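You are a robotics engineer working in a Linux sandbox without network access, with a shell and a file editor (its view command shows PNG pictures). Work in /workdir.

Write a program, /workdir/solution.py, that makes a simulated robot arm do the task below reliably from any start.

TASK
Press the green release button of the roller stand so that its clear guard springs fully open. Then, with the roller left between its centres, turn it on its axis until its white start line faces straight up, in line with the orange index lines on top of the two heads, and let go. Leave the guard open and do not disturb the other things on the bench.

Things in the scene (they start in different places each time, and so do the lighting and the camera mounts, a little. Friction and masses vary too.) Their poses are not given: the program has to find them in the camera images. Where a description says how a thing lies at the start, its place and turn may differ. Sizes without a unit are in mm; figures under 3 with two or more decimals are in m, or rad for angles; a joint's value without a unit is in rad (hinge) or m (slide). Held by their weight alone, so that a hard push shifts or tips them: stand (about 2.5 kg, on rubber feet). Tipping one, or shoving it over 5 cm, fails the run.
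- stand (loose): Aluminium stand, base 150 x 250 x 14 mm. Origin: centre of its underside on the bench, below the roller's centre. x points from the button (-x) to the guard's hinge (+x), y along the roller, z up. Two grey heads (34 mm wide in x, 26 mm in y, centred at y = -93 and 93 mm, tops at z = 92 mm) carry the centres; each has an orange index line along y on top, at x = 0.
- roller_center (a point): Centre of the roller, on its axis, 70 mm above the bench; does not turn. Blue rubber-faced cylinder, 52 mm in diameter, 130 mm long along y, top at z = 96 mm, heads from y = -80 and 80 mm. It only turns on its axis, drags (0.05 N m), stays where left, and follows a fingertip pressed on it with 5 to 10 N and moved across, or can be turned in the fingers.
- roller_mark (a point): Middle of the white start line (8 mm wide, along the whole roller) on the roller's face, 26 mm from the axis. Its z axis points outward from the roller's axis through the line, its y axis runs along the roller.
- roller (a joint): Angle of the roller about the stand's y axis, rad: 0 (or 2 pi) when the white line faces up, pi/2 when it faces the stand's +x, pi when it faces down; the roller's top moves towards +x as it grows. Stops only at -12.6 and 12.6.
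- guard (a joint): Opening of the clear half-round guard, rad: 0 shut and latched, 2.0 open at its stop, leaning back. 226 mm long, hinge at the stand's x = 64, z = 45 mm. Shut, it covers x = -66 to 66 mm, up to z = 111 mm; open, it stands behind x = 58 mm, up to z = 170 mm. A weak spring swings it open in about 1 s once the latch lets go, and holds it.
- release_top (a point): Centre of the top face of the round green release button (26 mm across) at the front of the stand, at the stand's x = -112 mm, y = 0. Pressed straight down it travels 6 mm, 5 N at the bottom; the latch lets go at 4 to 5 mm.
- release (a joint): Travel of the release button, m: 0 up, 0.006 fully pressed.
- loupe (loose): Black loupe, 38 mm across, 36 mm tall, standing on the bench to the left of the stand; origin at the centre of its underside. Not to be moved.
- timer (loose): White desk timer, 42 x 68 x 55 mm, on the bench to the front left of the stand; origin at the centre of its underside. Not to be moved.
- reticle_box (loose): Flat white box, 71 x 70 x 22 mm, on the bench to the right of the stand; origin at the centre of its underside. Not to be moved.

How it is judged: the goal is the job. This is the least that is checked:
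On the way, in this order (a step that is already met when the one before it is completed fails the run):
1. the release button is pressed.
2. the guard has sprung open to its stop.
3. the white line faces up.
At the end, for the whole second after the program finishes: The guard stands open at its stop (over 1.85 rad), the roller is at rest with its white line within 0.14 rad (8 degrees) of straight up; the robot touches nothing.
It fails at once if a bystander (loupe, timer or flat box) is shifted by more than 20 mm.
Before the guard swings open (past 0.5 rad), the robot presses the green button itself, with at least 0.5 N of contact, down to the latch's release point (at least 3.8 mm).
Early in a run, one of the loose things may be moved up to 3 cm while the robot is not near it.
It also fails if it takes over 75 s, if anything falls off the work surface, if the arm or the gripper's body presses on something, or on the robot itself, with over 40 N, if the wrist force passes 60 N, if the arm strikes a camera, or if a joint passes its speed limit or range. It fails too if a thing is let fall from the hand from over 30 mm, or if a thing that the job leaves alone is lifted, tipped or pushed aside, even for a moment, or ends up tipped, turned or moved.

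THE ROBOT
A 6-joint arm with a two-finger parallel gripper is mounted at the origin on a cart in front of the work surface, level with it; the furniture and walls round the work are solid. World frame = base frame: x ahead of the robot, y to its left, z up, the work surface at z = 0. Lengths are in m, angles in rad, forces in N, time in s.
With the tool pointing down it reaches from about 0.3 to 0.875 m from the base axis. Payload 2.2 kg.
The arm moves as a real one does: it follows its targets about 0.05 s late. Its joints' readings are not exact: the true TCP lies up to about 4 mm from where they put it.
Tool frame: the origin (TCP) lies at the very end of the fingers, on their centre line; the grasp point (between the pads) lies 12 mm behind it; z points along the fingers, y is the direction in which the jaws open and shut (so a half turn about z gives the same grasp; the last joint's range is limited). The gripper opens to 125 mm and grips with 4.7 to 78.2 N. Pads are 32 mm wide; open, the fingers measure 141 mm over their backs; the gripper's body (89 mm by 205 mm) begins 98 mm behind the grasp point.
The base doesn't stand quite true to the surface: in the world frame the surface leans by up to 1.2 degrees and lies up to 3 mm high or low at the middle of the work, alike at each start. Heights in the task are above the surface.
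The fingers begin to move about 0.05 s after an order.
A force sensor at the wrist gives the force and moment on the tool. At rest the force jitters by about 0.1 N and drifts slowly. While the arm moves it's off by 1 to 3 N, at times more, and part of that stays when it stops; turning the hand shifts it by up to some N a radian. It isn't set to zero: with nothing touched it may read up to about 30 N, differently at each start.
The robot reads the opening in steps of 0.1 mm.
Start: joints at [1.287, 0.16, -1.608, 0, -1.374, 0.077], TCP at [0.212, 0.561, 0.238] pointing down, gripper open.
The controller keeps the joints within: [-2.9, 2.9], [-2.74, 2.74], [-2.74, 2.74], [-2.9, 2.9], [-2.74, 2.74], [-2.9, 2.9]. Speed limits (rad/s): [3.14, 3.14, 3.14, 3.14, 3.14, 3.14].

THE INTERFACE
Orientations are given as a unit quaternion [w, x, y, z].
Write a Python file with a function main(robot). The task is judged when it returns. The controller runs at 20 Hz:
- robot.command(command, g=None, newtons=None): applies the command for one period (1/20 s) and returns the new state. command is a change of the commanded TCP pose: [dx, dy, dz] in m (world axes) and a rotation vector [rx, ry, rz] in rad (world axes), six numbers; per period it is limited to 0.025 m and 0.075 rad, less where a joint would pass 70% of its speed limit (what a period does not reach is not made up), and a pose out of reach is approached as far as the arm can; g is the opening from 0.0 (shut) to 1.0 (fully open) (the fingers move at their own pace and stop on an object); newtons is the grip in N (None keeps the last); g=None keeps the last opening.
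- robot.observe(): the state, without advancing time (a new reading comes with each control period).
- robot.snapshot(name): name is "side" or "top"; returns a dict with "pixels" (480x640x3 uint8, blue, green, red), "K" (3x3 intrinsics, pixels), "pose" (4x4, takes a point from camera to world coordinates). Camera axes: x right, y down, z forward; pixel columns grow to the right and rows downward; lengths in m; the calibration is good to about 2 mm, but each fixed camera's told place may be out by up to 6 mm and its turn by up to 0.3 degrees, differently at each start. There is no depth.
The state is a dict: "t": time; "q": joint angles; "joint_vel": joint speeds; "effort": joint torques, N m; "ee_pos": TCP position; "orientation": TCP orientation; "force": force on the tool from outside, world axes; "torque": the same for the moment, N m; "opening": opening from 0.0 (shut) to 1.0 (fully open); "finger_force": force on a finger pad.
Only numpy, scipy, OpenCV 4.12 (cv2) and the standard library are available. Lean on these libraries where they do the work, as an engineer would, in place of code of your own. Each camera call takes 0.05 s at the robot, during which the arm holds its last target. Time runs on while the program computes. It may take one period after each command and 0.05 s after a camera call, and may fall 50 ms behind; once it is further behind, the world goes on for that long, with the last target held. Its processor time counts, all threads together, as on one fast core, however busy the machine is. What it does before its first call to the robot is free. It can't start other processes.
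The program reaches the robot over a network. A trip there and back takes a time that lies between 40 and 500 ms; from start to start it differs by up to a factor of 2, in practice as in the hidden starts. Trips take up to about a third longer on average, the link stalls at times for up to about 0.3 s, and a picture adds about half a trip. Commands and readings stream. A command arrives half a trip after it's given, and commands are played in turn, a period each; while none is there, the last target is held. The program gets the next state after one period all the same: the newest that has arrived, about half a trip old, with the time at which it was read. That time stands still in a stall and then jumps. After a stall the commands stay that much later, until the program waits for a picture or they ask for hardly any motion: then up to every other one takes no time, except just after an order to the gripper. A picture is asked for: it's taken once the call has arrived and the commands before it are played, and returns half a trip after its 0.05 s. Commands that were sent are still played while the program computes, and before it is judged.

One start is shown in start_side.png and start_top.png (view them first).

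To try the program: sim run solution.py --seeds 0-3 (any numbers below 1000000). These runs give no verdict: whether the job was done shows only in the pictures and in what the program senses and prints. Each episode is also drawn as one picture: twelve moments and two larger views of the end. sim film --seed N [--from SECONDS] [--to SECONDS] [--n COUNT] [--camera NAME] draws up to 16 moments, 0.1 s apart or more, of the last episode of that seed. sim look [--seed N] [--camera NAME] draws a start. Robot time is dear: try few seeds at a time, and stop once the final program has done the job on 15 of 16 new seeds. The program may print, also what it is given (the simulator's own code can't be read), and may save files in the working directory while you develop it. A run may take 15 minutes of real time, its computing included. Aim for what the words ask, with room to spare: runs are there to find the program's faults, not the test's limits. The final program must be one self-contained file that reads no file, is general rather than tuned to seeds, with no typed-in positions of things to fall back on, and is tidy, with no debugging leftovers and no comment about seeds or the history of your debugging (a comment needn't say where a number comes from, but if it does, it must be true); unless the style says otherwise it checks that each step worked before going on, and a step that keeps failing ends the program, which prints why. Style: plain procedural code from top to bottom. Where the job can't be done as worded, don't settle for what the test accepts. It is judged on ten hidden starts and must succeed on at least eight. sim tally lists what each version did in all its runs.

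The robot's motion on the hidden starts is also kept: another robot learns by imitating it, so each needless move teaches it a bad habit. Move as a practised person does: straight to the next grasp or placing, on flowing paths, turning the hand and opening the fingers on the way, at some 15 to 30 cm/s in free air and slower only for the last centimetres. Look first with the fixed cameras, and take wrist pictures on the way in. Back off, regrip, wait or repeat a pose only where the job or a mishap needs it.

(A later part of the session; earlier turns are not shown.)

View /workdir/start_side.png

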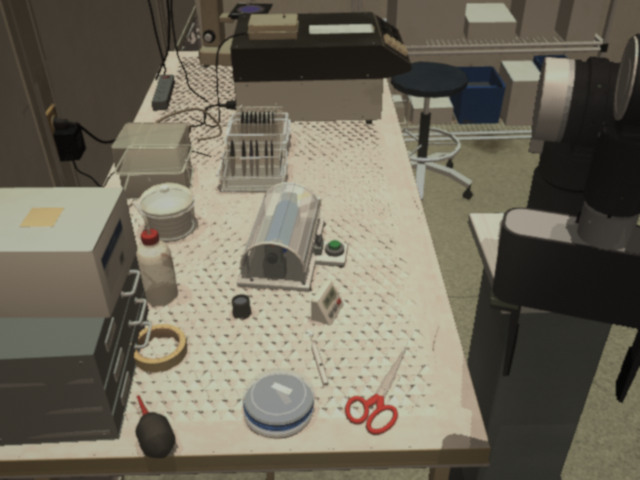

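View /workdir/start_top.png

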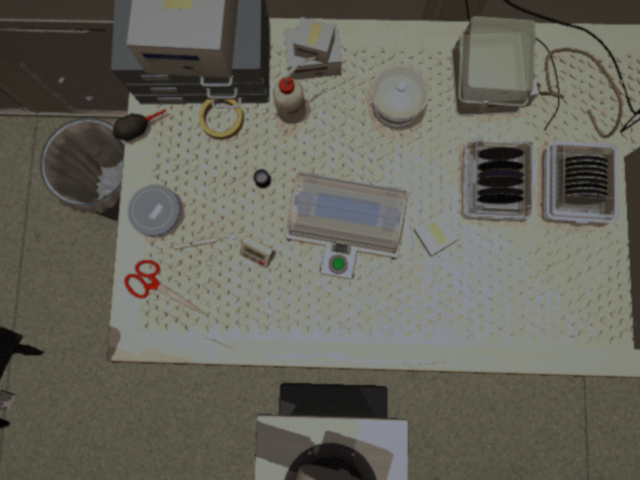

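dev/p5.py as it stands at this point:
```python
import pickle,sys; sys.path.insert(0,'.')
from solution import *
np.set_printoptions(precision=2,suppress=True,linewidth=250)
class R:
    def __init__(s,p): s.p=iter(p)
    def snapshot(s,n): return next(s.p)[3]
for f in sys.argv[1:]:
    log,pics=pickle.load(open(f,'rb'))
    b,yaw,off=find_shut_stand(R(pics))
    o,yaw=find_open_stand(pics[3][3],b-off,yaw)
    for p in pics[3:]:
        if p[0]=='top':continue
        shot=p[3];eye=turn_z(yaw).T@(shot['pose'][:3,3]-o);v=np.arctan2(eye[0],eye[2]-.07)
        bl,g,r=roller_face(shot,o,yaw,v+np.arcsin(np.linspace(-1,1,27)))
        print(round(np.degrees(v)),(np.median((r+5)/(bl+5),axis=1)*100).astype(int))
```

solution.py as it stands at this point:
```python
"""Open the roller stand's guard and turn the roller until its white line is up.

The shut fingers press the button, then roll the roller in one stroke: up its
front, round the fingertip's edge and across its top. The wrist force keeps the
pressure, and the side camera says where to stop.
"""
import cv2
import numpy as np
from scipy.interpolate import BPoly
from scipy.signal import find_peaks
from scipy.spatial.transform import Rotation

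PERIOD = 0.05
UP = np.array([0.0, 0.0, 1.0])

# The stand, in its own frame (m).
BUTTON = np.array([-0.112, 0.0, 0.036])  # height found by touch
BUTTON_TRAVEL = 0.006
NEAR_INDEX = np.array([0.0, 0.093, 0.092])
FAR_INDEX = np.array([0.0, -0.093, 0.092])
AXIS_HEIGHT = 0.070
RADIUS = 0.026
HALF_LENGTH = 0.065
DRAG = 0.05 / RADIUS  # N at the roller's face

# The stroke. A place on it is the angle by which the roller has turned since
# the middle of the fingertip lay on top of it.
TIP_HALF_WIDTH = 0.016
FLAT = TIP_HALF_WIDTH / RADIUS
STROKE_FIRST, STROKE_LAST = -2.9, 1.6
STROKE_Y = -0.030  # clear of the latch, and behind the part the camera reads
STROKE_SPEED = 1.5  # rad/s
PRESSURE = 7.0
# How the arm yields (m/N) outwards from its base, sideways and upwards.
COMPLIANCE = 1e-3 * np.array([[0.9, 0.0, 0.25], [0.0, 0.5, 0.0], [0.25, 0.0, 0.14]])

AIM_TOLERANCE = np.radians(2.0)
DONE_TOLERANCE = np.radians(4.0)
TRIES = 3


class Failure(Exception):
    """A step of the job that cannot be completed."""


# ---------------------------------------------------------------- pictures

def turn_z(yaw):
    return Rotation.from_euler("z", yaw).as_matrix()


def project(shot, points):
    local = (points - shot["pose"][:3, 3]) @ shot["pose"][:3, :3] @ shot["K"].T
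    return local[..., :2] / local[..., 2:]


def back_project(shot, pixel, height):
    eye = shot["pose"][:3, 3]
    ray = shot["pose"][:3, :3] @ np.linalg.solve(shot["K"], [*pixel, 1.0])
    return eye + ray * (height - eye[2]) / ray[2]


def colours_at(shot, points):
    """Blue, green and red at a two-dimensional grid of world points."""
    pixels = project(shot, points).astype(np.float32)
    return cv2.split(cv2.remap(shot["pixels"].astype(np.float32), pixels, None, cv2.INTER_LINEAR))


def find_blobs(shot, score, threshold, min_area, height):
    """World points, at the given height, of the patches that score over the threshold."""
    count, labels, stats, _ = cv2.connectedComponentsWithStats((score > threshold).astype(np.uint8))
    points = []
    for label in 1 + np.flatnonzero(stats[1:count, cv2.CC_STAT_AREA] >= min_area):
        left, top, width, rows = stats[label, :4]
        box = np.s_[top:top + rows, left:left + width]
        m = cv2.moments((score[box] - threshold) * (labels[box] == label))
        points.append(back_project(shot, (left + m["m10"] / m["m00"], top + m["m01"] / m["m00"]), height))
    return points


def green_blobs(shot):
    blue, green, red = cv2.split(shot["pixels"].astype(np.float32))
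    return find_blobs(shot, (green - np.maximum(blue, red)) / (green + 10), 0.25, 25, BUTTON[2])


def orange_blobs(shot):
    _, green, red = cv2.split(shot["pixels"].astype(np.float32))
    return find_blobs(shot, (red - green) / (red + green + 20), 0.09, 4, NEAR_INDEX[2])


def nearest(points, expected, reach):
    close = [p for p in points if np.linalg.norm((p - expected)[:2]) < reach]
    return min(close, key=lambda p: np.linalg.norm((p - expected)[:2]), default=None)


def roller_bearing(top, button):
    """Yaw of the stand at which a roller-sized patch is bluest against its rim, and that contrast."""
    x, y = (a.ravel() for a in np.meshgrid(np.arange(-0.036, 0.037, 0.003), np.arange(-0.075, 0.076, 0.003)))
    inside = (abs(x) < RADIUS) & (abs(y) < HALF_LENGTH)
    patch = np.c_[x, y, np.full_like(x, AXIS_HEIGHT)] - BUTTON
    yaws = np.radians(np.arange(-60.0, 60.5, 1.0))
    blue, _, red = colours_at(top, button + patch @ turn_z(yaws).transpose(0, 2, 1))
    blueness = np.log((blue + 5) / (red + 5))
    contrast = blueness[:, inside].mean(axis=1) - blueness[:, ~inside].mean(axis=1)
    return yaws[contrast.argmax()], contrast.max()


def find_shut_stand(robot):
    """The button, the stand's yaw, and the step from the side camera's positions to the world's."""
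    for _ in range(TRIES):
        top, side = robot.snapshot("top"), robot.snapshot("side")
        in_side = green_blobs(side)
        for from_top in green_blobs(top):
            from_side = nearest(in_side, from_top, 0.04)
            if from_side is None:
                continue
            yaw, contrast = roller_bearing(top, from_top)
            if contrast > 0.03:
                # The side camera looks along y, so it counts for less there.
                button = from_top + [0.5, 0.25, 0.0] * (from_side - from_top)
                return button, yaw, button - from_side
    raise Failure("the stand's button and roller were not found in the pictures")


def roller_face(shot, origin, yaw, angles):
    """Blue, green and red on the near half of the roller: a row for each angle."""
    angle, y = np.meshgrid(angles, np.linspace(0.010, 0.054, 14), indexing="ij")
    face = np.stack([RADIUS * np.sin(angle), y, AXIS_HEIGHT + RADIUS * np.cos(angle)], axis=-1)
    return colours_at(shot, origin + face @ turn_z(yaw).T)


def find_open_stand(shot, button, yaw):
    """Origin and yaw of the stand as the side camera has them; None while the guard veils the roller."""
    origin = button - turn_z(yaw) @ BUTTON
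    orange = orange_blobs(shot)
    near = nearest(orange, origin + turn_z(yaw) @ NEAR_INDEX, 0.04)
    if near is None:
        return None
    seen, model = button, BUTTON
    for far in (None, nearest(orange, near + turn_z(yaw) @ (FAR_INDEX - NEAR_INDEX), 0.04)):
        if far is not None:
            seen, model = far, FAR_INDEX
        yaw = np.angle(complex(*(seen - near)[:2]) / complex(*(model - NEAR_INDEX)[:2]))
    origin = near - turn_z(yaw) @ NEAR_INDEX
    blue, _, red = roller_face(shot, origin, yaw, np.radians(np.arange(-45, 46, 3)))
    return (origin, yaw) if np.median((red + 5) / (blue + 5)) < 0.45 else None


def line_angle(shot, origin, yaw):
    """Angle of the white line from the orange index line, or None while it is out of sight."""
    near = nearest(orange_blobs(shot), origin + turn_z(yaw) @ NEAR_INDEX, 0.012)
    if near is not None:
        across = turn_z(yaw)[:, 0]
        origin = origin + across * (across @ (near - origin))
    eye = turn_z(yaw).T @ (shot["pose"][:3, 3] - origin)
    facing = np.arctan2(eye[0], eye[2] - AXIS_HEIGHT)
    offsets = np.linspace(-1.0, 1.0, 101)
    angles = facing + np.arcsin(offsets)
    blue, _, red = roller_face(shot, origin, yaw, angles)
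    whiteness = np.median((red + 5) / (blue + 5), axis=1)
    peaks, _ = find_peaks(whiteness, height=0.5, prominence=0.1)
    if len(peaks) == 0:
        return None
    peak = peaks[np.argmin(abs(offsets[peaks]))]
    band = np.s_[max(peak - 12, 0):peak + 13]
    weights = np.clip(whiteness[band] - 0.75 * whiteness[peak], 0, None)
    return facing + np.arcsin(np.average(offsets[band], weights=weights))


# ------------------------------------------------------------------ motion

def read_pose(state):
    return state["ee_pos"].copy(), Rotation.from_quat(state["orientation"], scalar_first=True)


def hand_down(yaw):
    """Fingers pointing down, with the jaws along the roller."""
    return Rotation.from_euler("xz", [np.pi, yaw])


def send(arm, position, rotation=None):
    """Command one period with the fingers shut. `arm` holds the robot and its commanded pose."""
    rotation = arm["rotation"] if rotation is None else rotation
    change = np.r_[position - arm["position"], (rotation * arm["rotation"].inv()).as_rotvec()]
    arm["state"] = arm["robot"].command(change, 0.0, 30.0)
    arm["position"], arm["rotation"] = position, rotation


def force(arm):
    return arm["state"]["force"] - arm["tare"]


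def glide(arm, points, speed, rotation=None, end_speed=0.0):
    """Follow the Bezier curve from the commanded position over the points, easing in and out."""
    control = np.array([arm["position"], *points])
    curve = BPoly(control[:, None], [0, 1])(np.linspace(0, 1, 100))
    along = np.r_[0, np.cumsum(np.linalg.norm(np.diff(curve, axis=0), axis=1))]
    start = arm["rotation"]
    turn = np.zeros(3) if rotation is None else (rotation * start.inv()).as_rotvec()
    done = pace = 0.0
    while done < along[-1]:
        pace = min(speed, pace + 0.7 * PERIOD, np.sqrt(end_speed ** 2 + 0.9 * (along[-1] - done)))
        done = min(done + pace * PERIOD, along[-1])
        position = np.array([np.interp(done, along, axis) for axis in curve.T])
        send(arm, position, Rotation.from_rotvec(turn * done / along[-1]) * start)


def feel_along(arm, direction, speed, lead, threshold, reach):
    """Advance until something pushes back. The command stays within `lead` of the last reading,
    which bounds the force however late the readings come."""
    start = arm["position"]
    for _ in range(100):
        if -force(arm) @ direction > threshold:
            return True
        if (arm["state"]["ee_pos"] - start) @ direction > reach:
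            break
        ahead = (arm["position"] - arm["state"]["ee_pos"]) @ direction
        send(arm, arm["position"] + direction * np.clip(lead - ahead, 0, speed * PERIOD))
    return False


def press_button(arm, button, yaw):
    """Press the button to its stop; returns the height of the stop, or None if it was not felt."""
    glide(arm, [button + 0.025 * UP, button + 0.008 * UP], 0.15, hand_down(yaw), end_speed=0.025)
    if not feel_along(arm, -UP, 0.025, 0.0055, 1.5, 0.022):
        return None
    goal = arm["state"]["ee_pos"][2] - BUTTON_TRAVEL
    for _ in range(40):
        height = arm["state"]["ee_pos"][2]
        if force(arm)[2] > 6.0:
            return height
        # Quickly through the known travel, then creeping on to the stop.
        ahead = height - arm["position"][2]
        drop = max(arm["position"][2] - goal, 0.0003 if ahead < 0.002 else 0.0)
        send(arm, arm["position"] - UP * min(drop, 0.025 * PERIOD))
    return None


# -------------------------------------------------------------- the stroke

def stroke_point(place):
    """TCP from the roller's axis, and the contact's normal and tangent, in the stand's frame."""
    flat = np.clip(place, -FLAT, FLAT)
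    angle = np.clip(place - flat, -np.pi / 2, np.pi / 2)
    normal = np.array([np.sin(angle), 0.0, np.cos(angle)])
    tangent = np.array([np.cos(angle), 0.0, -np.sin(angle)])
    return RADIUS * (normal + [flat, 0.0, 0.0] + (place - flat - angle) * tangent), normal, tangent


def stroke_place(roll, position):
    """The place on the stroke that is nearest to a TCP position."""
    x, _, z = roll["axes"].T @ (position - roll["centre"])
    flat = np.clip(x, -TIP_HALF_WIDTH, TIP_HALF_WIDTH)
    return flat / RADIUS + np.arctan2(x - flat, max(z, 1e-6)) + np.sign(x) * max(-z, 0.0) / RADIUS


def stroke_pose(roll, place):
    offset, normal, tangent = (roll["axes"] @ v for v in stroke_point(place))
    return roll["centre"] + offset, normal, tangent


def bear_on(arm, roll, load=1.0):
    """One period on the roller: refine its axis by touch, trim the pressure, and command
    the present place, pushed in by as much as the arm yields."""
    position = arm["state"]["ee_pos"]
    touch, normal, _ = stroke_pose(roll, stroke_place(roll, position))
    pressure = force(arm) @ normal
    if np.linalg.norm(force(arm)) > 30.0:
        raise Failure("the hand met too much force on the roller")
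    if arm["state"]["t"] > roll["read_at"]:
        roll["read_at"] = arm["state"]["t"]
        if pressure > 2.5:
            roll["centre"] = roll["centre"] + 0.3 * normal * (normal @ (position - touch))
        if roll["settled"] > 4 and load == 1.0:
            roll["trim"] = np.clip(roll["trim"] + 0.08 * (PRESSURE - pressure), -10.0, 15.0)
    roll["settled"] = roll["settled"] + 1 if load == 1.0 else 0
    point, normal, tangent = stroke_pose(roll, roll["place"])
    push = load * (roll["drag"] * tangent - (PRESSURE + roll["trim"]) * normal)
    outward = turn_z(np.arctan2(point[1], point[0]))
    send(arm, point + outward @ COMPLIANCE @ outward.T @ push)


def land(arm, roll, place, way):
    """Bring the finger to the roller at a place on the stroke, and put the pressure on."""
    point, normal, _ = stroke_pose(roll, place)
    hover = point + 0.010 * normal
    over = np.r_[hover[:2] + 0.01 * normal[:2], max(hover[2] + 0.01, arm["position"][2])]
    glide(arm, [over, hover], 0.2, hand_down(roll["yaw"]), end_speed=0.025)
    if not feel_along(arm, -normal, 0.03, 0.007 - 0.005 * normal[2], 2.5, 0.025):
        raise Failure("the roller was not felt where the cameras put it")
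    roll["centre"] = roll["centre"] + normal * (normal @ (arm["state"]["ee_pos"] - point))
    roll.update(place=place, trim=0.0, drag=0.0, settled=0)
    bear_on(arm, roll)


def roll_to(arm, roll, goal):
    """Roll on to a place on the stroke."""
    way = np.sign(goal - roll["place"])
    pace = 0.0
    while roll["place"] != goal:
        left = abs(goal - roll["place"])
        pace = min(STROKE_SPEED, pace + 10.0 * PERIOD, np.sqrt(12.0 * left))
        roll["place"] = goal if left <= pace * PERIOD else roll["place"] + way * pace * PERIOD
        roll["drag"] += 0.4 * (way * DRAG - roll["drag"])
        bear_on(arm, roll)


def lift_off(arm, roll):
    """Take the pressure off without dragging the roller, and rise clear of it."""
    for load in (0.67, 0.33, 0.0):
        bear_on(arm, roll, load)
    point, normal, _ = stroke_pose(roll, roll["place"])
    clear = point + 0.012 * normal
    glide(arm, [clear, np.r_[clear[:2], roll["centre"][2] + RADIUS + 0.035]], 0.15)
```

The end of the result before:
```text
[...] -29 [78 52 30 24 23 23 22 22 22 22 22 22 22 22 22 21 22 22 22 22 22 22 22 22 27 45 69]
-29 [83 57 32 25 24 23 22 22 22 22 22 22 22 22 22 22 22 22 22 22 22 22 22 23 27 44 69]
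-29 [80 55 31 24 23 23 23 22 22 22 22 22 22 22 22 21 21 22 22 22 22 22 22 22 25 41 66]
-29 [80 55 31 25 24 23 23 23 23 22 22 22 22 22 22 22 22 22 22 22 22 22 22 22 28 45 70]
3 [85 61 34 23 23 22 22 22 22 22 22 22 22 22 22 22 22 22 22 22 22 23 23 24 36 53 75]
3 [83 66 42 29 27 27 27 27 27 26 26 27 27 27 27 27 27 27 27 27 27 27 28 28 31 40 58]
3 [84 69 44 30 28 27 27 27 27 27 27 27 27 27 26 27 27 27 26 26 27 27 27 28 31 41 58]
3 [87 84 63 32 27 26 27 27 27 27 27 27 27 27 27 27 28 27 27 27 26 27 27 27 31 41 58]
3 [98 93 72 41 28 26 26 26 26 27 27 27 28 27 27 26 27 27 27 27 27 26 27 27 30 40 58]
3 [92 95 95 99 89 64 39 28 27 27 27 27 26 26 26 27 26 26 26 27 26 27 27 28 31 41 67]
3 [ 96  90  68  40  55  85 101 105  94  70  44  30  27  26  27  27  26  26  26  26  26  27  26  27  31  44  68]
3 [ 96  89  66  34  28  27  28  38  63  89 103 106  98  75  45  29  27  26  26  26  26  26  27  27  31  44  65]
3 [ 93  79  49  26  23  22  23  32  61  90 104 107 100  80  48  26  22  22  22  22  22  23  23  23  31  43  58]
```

```bash
cd /workdir; cat > solution.py <<'E'
"""Open the roller stand's guard and turn the roller until its white line is up.

The shut fingers press the button, then turn the roller in one stroke: up its
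front, round the fingertip's edge and across its top. The wrist force keeps the
pressure, and the side camera says where to stop.
"""
import cv2
import numpy as np
from scipy import ndimage
from scipy.interpolate import BPoly
from scipy.spatial.transform import Rotation

PERIOD = 0.05
UP = np.array([0.0, 0.0, 1.0])
TRIES = 3

# The TCP's commanded place at the start; the first reading lies some mm off it.
START_TARGET = np.array([0.212, 0.561, 0.238])
# How the arm yields (m/N): outwards from its base, sideways and upwards.
COMPLIANCE = 1e-3 * np.array([[0.9, 0.0, 0.25], [0.0, 0.5, 0.0], [0.25, 0.0, 0.14]])

# The stand, in its own frame (m).
BUTTON = np.array([-0.112, 0.0, 0.036])  # the height was measured by touch
BUTTON_TRAVEL = 0.006
NEAR_INDEX = np.array([0.0, 0.093, 0.092])  # near and far as seen from the side camera
FAR_INDEX = np.array([0.0, -0.093, 0.092])
AXIS_HEIGHT = 0.070
RADIUS = 0.026
HALF_LENGTH = 0.065
LINE_HALF_WIDTH = 0.004
DRAG = 0.05 / RADIUS  # N at the roller's face

# The stroke. A place on it is the angle (rad) by which the roller has turned
# since the middle of the fingertip lay on top of it.
TIP_HALF_WIDTH = 0.016
STROKE_FIRST, STROKE_LAST = -3.1, 1.75
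STROKE_Y = -0.030  # clear of the latch, and behind the part that the camera reads
STROKE_SPEED = 1.8  # rad/s
PRESSURE = 7.5  # N

SIGHT = np.radians(60.0)  # the line shows this far round from where the roller faces the camera
AIM_TOLERANCE = np.radians(2.0)
DONE_TOLERANCE = np.radians(4.0)


class Failure(Exception):
    """A step of the job that cannot be completed."""


# ---------------------------------------------------------------- pictures

def turn_z(yaw):
    return Rotation.from_euler("z", yaw).as_matrix()


def project(shot, points):
    local = (points - shot["pose"][:3, 3]) @ shot["pose"][:3, :3] @ shot["K"].T
    return local[..., :2] / local[..., 2:]


def back_project(shot, column, row, height):
    eye = shot["pose"][:3, 3]
    ray = shot["pose"][:3, :3] @ np.linalg.solve(shot["K"], [column, row, 1.0])
    return eye + ray * (height - eye[2]) / ray[2]


def paleness_at(shot, points):
    """Red over blue at a grid of world points: about 0.25 on the roller's blue and 1 on white,
    in light or shade."""
    pixels = project(shot, points).astype(np.float32)
    colours = cv2.remap(shot["pixels"].astype(np.float32), pixels, None, cv2.INTER_LINEAR) + 5
    return colours[..., 2] / colours[..., 0]


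def find_blobs(shot, excess, min_area, height):
    """World points, at the given height, of the patches in which `excess` is positive."""
    _, labels, stats, _ = cv2.connectedComponentsWithStats((excess > 0).astype(np.uint8))
    points = []
    for label in 1 + np.flatnonzero(stats[1:, cv2.CC_STAT_AREA] >= min_area):
        left, top, columns, rows = stats[label, :4]
        box = np.s_[top:top + rows, left:left + columns]
        row, column = ndimage.center_of_mass(excess[box] * (labels[box] == label))
        points.append(back_project(shot, left + column, top + row, height))
    return points


def green_blobs(shot):
    blue, green, red = cv2.split(shot["pixels"].astype(np.float32))
    return find_blobs(shot, (green - np.maximum(blue, red)) / (green + 10) - 0.25, 25, BUTTON[2])


def orange_blobs(shot):
    _, green, red = cv2.split(shot["pixels"].astype(np.float32))
    ridge = cv2.morphologyEx((red - green) / (red + green + 20), cv2.MORPH_TOPHAT, np.ones((7, 7)))
    return find_blobs(shot, ridge - 0.08, 6, NEAR_INDEX[2])


def nearest(points, expected, reach):
    close = [p for p in points if np.linalg.norm((p - expected)[:2]) < reach]
    return min(close, key=lambda p: np.linalg.norm((p - expected)[:2]), default=None)


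def roller_bearing(top, button):
    """The stand's yaw at which a roller-sized patch is bluest against its rim, and that contrast."""
    x, y = np.mgrid[-0.036:0.037:0.003, -0.075:0.076:0.003].reshape(2, -1)
    inside = (abs(x) < RADIUS) & (abs(y) < HALF_LENGTH)
    patch = np.c_[x, y, np.full_like(x, AXIS_HEIGHT)] - BUTTON
    yaws = np.radians(np.arange(-60.0, 61.0))
    pale = np.log(paleness_at(top, button + patch @ turn_z(yaws).transpose(0, 2, 1)))
    contrast = pale[:, ~inside].mean(axis=1) - pale[:, inside].mean(axis=1)
    return yaws[contrast.argmax()], contrast.max()


def find_shut_stand(robot):
    """The stand: its yaw, its button as the side camera places it, and that camera's error
    (`shift`, to be added to get a world position)."""
    for _ in range(TRIES):
        top, side = robot.snapshot("top"), robot.snapshot("side")
        in_side = green_blobs(side)
        for from_top in green_blobs(top):
            from_side = nearest(in_side, from_top, 0.045)
            if from_side is None:
                continue
            yaw, contrast = roller_bearing(top, from_top)
            if contrast > 0.03:
                # The side camera looks along y, so the top one counts for more there.
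                return {"button": from_side, "yaw": yaw, "shift": [0.5, 0.75, 0.0] * (from_top - from_side)}
    raise Failure("the stand's button and roller were not found in the pictures")


def roller_profile(side, origin, yaw, angles):
    """Paleness of the roller's near half at the given angles from its top."""
    angle, y = np.meshgrid(angles, np.linspace(0.010, 0.054, 14), indexing="ij")
    face = np.stack([RADIUS * np.sin(angle), y, AXIS_HEIGHT + RADIUS * np.cos(angle)], axis=-1)
    return np.median(paleness_at(side, origin + face @ turn_z(yaw).T), axis=1)


def find_open_stand(side, stand):
    """Origin and yaw of the stand from its index lines; None while the guard veils the roller."""
    orange = orange_blobs(side)
    near = nearest(orange, stand["button"] + turn_z(stand["yaw"]) @ (NEAR_INDEX - BUTTON), 0.04)
    if near is None:
        return None
    yaw = np.angle(complex(*(stand["button"] - near)[:2]) / complex(*(BUTTON - NEAR_INDEX)[:2]))
    far = nearest(orange, near + turn_z(yaw) @ (FAR_INDEX - NEAR_INDEX), 0.02)
    if far is not None:
        yaw = np.arctan2(far[0] - near[0], near[1] - far[1])
    origin = near - turn_z(yaw) @ NEAR_INDEX
    if np.median(roller_profile(side, origin, yaw, np.linspace(-0.7, 0.7, 29))) > 0.45:
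        return None
    eye = turn_z(yaw).T @ (side["pose"][:3, 3] - origin)
    return {"origin": origin, "yaw": yaw, "facing": np.arctan2(eye[0], eye[2] - AXIS_HEIGHT)}


def line_angle(side, stand):
    """Angle of the white line from the index lines, or None while it is out of sight."""
    origin, axes = stand["origin"], turn_z(stand["yaw"])
    near = nearest(orange_blobs(side), origin + axes @ NEAR_INDEX, 0.012)
    if near is not None:
        origin = origin + axes[:, 0] * (axes[:, 0] @ (near - origin))
    half_line = LINE_HALF_WIDTH / RADIUS
    across = np.linspace(-1.0, 1.0, 201) * np.sin(SIGHT - half_line)
    white = roller_profile(side, origin, stand["yaw"], stand["facing"] + np.arcsin(across)) > 0.63
    labels, count = ndimage.label(white)
    if count == 0 or white.mean() > 0.5:
        return None
    band = across[labels == 1 + np.bincount(labels)[1:].argmax()]
    # Near the roller's outline only the line's inner edge can be told from the background.
    if band[0] == across[0]:
        return stand["facing"] + np.arcsin(band[-1]) - half_line
    if band[-1] == across[-1]:
        return stand["facing"] + np.arcsin(band[0]) + half_line
    return stand["facing"] + np.arcsin(band.mean())


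# ------------------------------------------------------------------ motion

def hand_down(yaw):
    """Fingers pointing down; at the stand's yaw the jaws lie along the roller."""
    return Rotation.from_euler("xz", [np.pi, yaw])


def send(arm, position, yaw=None):
    """Command one period, with the fingers shut. `arm` holds the robot and its commanded pose."""
    yaw = arm["yaw"] if yaw is None else yaw
    change = np.r_[position - arm["position"], (yaw - arm["yaw"]) * UP]
    arm.update(state=arm["robot"].command(change, 0.0, 30.0), position=position, yaw=yaw)


def force(arm):
    return arm["state"]["force"] - arm["tare"]


def glide(arm, points, speed, yaw=None, end_speed=0.0):
    """Follow the Bezier curve from the commanded position over the points, easing in and out."""
    curve = BPoly(np.array([arm["position"], *points])[:, None], [0, 1])(np.linspace(0, 1, 100))
    along = np.r_[0, np.cumsum(np.linalg.norm(np.diff(curve, axis=0), axis=1))]
    ramp = 0.2 + speed
    times = np.arange(PERIOD / 2, along[-1] / speed + ramp, PERIOD)
    ease = np.sin(np.pi / 2 * np.minimum(times / ramp, 1)) ** 2
    pace = ease * (end_speed + (speed - end_speed) * ease[::-1])
    start_yaw, turn = arm["yaw"], 0.0 if yaw is None else yaw - arm["yaw"]
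    for share in np.cumsum(pace) / pace.sum():
        position = np.array([np.interp(share * along[-1], along, axis) for axis in curve.T])
        send(arm, position, start_yaw + share * turn)


# -------------------------------------------------------------- the button

def press_button(arm, button):
    """Press the button to its stop; returns the TCP's height there, or None if no stop was felt."""
    glide(arm, [button + 0.025 * UP, button + 0.008 * UP], 0.15, end_speed=0.025)
    floor = arm["position"][2]
    for _ in range(100):
        height, push = arm["state"]["ee_pos"][2], force(arm)[2]
        if push > 6.0:
            return height
        if height < button[2] - 0.02:
            break
        # Aim one travel below the last free reading, so that late readings do no harm; then creep.
        if push < 1.4:
            floor = height - BUTTON_TRAVEL - 0.0005
        elif height - floor < 0.002:
            floor -= 0.0003
        send(arm, arm["position"] - UP * np.clip(arm["position"][2] - floor, 0, 0.025 * PERIOD))
    return None


def open_guard(arm, stand):
    """Press the button and see the guard open. Adds what that shows to `stand`; returns the picture."""
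    robot = arm["robot"]
    hover = stand["button"] + stand["shift"] + 0.045 * UP
    glide(arm, [hover + 0.06 * UP, hover], 0.28, stand["yaw"])
    for _ in range(TRIES):
        # The stand may have been moved since it was last seen.
        seen = nearest(green_blobs(robot.snapshot("side")), stand["button"], 0.05)
        if seen is None:
            continue
        stand["button"] = seen
        arm["state"] = robot.observe()
        arm["tare"] = arm["state"]["force"]
        button = seen + stand["shift"]
        stop = press_button(arm, button)
        glide(arm, [button + 0.034 * UP], 0.15)
        if stop is None:
            continue
        for _ in range(10):
            side = robot.snapshot("side")
            found = find_open_stand(side, stand)
            if found is not None:
                stand.update(found, axis_height=stop + BUTTON_TRAVEL - BUTTON[2] + AXIS_HEIGHT)
                return side
    raise Failure("the button could not be pressed so that the guard opened")


# -------------------------------------------------------------- the roller

def stroke_pose(roll, place):
    """The TCP's position at a place on the stroke, and the contact's normal and tangent there."""
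    flat = np.clip(place, -TIP_HALF_WIDTH / RADIUS, TIP_HALF_WIDTH / RADIUS)
    edge = np.clip(place - flat, -np.pi / 2, np.pi / 2)
    across = turn_z(roll["yaw"])[:, 0]
    normal = np.sin(edge) * across + np.cos(edge) * UP
    tangent = np.cos(edge) * across - np.sin(edge) * UP
    offset = normal + flat * across + (place - flat - edge) * tangent
    return roll["centre"] + RADIUS * offset, normal, tangent


def stroke_place(roll, position):
    """The place on the stroke that is nearest to a TCP position."""
    x, _, z = turn_z(roll["yaw"]).T @ (position - roll["centre"])
    flat = np.clip(x, -TIP_HALF_WIDTH, TIP_HALF_WIDTH)
    return (flat + np.sign(x) * max(-z, 0.0)) / RADIUS + np.arctan2(x - flat, max(z, 1e-6))


def feel_roller(arm, roll):
    """Refine the roller's axis by touch and trim the pressure, once for each new reading."""
    state = arm["state"]
    if np.linalg.norm(force(arm)) > 30.0:
        raise Failure("the hand met too much force on the roller")
    if state["t"] <= roll["read_at"]:
        return
    roll["read_at"] = state["t"]
    point, normal, _ = stroke_pose(roll, stroke_place(roll, state["ee_pos"]))
    pressure = force(arm) @ normal
    if pressure > 2.5:
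        roll["centre"] = roll["centre"] + 0.3 * normal * (normal @ (state["ee_pos"] - point))
    roll["push"] = np.clip(roll["push"] + 0.1 * (PRESSURE - pressure), 0.0, 20.0)


def bear_on(arm, roll, load=1.0):
    """Command the present place on the stroke, pushed in by as much as the arm yields."""
    point, normal, tangent = stroke_pose(roll, roll["place"])
    effort = load * (roll["drag"] * tangent - roll["push"] * normal)
    outward = turn_z(np.arctan2(point[1], point[0]))
    send(arm, point + outward @ COMPLIANCE @ outward.T @ effort)


def land(arm, roll, place):
    """Bring the finger onto the roller at a place on the stroke."""
    point, normal, _ = stroke_pose(roll, place)
    hover = point + (0.011 - 0.006 * normal[2]) * normal
    over = np.r_[hover[:2] + 0.01 * normal[:2], max(hover[2] + 0.02, arm["position"][2])]
    rise = np.r_[arm["position"][:2], over[2]]
    glide(arm, [rise, over, hover], 0.2, roll["yaw"], end_speed=0.025)
    # Staying within `lead` of the last reading bounds the force, however late the readings come.
    lead = 0.008 - 0.0055 * normal[2]
    for _ in range(60):
        position = arm["state"]["ee_pos"]
        gap = normal @ (position - point)
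        if force(arm) @ normal > 3.0:
            roll.update(centre=roll["centre"] + gap * normal, place=place, push=PRESSURE, drag=0.0,
                        read_at=arm["state"]["t"] + 0.2)
            return
        if gap < -0.015:
            break
        ahead = normal @ (position - arm["position"])
        send(arm, arm["position"] - normal * np.clip(lead - ahead, 0, 0.03 * PERIOD))
    raise Failure("the roller was not felt where the cameras put it")


def roll_to(arm, roll, goal):
    """Roll on to a place on the stroke, leaning into the roller's drag."""
    way, pace = np.sign(goal - roll["place"]), 0.0
    while roll["place"] != goal or abs(way * DRAG - roll["drag"]) > 0.3:
        left = abs(goal - roll["place"])
        pace = min(STROKE_SPEED, pace + 10.0 * PERIOD, np.sqrt(10.0 * left))
        roll["place"] = goal if left <= pace * PERIOD else roll["place"] + way * pace * PERIOD
        roll["drag"] += 0.5 * (way * DRAG - roll["drag"])
        feel_roller(arm, roll)
        bear_on(arm, roll)


def lift_off(arm, roll):
    """Take the pressure off without dragging the roller, and rise clear of it."""
    for load in (0.6, 0.2):
        bear_on(arm, roll, load)
    point, normal, _ = stroke_pose(roll, roll["place"])
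    clear = point + 0.015 * normal
    glide(arm, [clear, np.r_[clear[:2], roll["centre"][2] + RADIUS + 0.03]], 0.15)


def stroke(arm, roll, stand, angle):
    """One stroke that brings the line from `angle` (None if out of sight) to the top."""
    land(arm, roll, STROKE_FIRST if angle is None else angle / 2)
    # A line that is out of sight has about this far to go at least.
    blind_turn = max(SIGHT - stand["facing"], SIGHT)
    for _ in range(12):
        # Stop a little short on a long turn, so as not to have to roll back.
        turn = blind_turn if angle is None else -angle * (0.95 if abs(angle) > 0.3 else 1.0)
        goal = np.clip(roll["place"] + turn, STROKE_FIRST, STROKE_LAST)
        if goal == roll["place"]:
            break
        roll_to(arm, roll, goal)
        angle = line_angle(arm["robot"].snapshot("side"), stand)
        if angle is not None and abs(angle) < AIM_TOLERANCE:
            break
    lift_off(arm, roll)


def turn_line_up(arm, stand, side):
    """Stroke the roller until, let go, its line is up; returns the angle that is left."""
    centre = stand["origin"] + stand["shift"] + turn_z(stand["yaw"]) @ [0.0, STROKE_Y, stand["axis_height"]]
    roll = {"centre": centre, "yaw": stand["yaw"]}
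    angle = line_angle(side, stand)
    for _ in range(TRIES):
        stroke(arm, roll, stand, angle)
        angle = line_angle(arm["robot"].snapshot("side"), stand)
        if angle is not None and abs(angle) < DONE_TOLERANCE:
            return angle
    raise Failure("the white line could not be brought to the top")


def main(robot):
    state = robot.observe()
    tool_x = Rotation.from_quat(state["orientation"], scalar_first=True).apply([1.0, 0.0, 0.0])
    arm = {"robot": robot, "state": state, "position": START_TARGET, "yaw": np.arctan2(tool_x[1], tool_x[0])}
    try:
        stand = find_shut_stand(robot)
        side = open_guard(arm, stand)
        angle = turn_line_up(arm, stand, side)
        print(f"Done: the guard is open and the white line is {np.degrees(angle):+.1f} degrees from the top.")
    except Failure as why:
        print(f"Stopped: {why}.")
E
python3 - <<'E'
import re
s=open('/workdir/solution.py').read()
a=s.index('def hand_down');b=s.index('def send')
s=s[:a]+s[b:]
s=s.replace('"""Command one period, with the fingers shut. `arm` holds the robot and its commanded pose."""','"""Command one period, with the fingers shut and pointing down. `arm` holds the robot and\n    its commanded pose; at the stand\'s yaw the jaws lie along the roller."""')
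open('/workdir/solution.py','w').write(s)
E
cat > dev/truth.py <<'E'
# independent check of the line from the top camera, with the arm drawn back
def truth(top,c,yaw):
    ob=orange_blobs(top);A=turn_z(yaw);c=np.r_[c[:2],0]-A@[0,STROKE_Y,0]
    n=nearest(ob,c+A@NEAR_INDEX,.025);f=nearest(ob,c+A@FAR_INDEX,.025)
    if n is None or f is None: return None
    yaw=np.arctan2(f[0]-n[0],n[1]-f[1]);o=(n+f)/2;o[2]=0
    an=np.linspace(-.6,.6,121);a,y=np.meshgrid(an,np.linspace(-.055,.055,40),indexing='ij')
    P=o+np.stack([.026*np.sin(a),y,.07+.026*np.cos(a)],-1)@turn_z(yaw).T
    p=np.median(paleness_at(top,P),axis=1);w=np.clip(p-(p.max()+p.min())/2,0,None)
    return round(np.degrees(np.average(an,weights=w)),1),round(np.degrees(yaw),1)
E
cat > dev/p5.py <<'E'
import pickle,sys,time; sys.path.insert(0,'.')
from solution import *
exec(open('dev/truth.py').read())
np.set_printoptions(precision=1,suppress=True,linewidth=250)
class R:
    def __init__(s,p): s.p=iter(p)
    def snapshot(s,n): return next(s.p)[3]
for f in sys.argv[1:]:
    log,pics=pickle.load(open(f,'rb'))
    t=time.process_time();st=find_shut_stand(R(pics));t1=time.process_time()-t
    y0=st['yaw'];b=nearest(green_blobs(pics[2][3]),st['button'],.05);mv=b-st['button'];st['button']=b
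    k=3
    while (fo:=find_open_stand(pics[k][3],st)) is None:k+=1
    st.update(fo)
    t=time.process_time();A=[line_angle(p[3],st) for p in pics[k:] if p[0]=='side'];t2=(time.process_time()-t)/len(A)
    rl=[l[3] for l in log if l[3] is not None and 'place' in l[3]]
    print(f,'cpu %.3f %.3f'%(t1,t2),'moved',mv*1e3,'shift',st['shift']*1e3,'yaw',np.degrees([y0,st['yaw'],st['facing']]),'waits',k-3,'dc',(rl[-1]['centre']-log[[i for i,l in enumerate(log) if l[3] is not None][0]][3]['centre'])*1e3)
    print('   line',[a if a is None else round(float(np.degrees(a)),1) for a in A],'top:',truth(pics[-2][3],rl[-1]['centre'],st['yaw']) if pics[-2][0]=='top' else '')
    F=[(l[2]['force']-l[4])@stroke_pose(l[3],stroke_place(l[3],l[2]['ee_pos']))[1] for l in log if l[0]=='bear_on'][3:-2]
    if F:print('   Fn min/med/max',np.percentile(F,[0,50,100]),'end place',np.degrees(rl[-1]['place']).round(),'push',rl[-1]['push'].round(1))
E
python3 dev/p5.py dev/r_a_*
cat > dev/mk.sh <<'E'
(cat solution.py; echo "TAG='$1';TRUTH=True"; cat dev/wrap.py) > dev/w.py
E
```

```text
dev/r_a_45408.pkl cpu 0.036 0.009 moved [0.1 1.2 0. ] shift [  2.2 -14.3   0. ] yaw [-19.  -18.9 -28.6] waits 0 dc [-0.1  0.  -2.8]
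   line [-87.2, -14.6, 13.3, None, None, None, None, None, None, None, None] top: (np.float64(-6.9), np.float64(-19.4))
Traceback (most recent call last):
  File "/workdir/dev/p5.py", line 20, in <module>
    if F:print('   Fn min/med/max',np.percentile(F,[0,50,100]),'end place',np.degrees(rl[-1]['place']).round(),'push',rl[-1]['push'].round(1))
                                                                                                                      ~~~~~~^^^^^^^^
KeyError: 'push'
```

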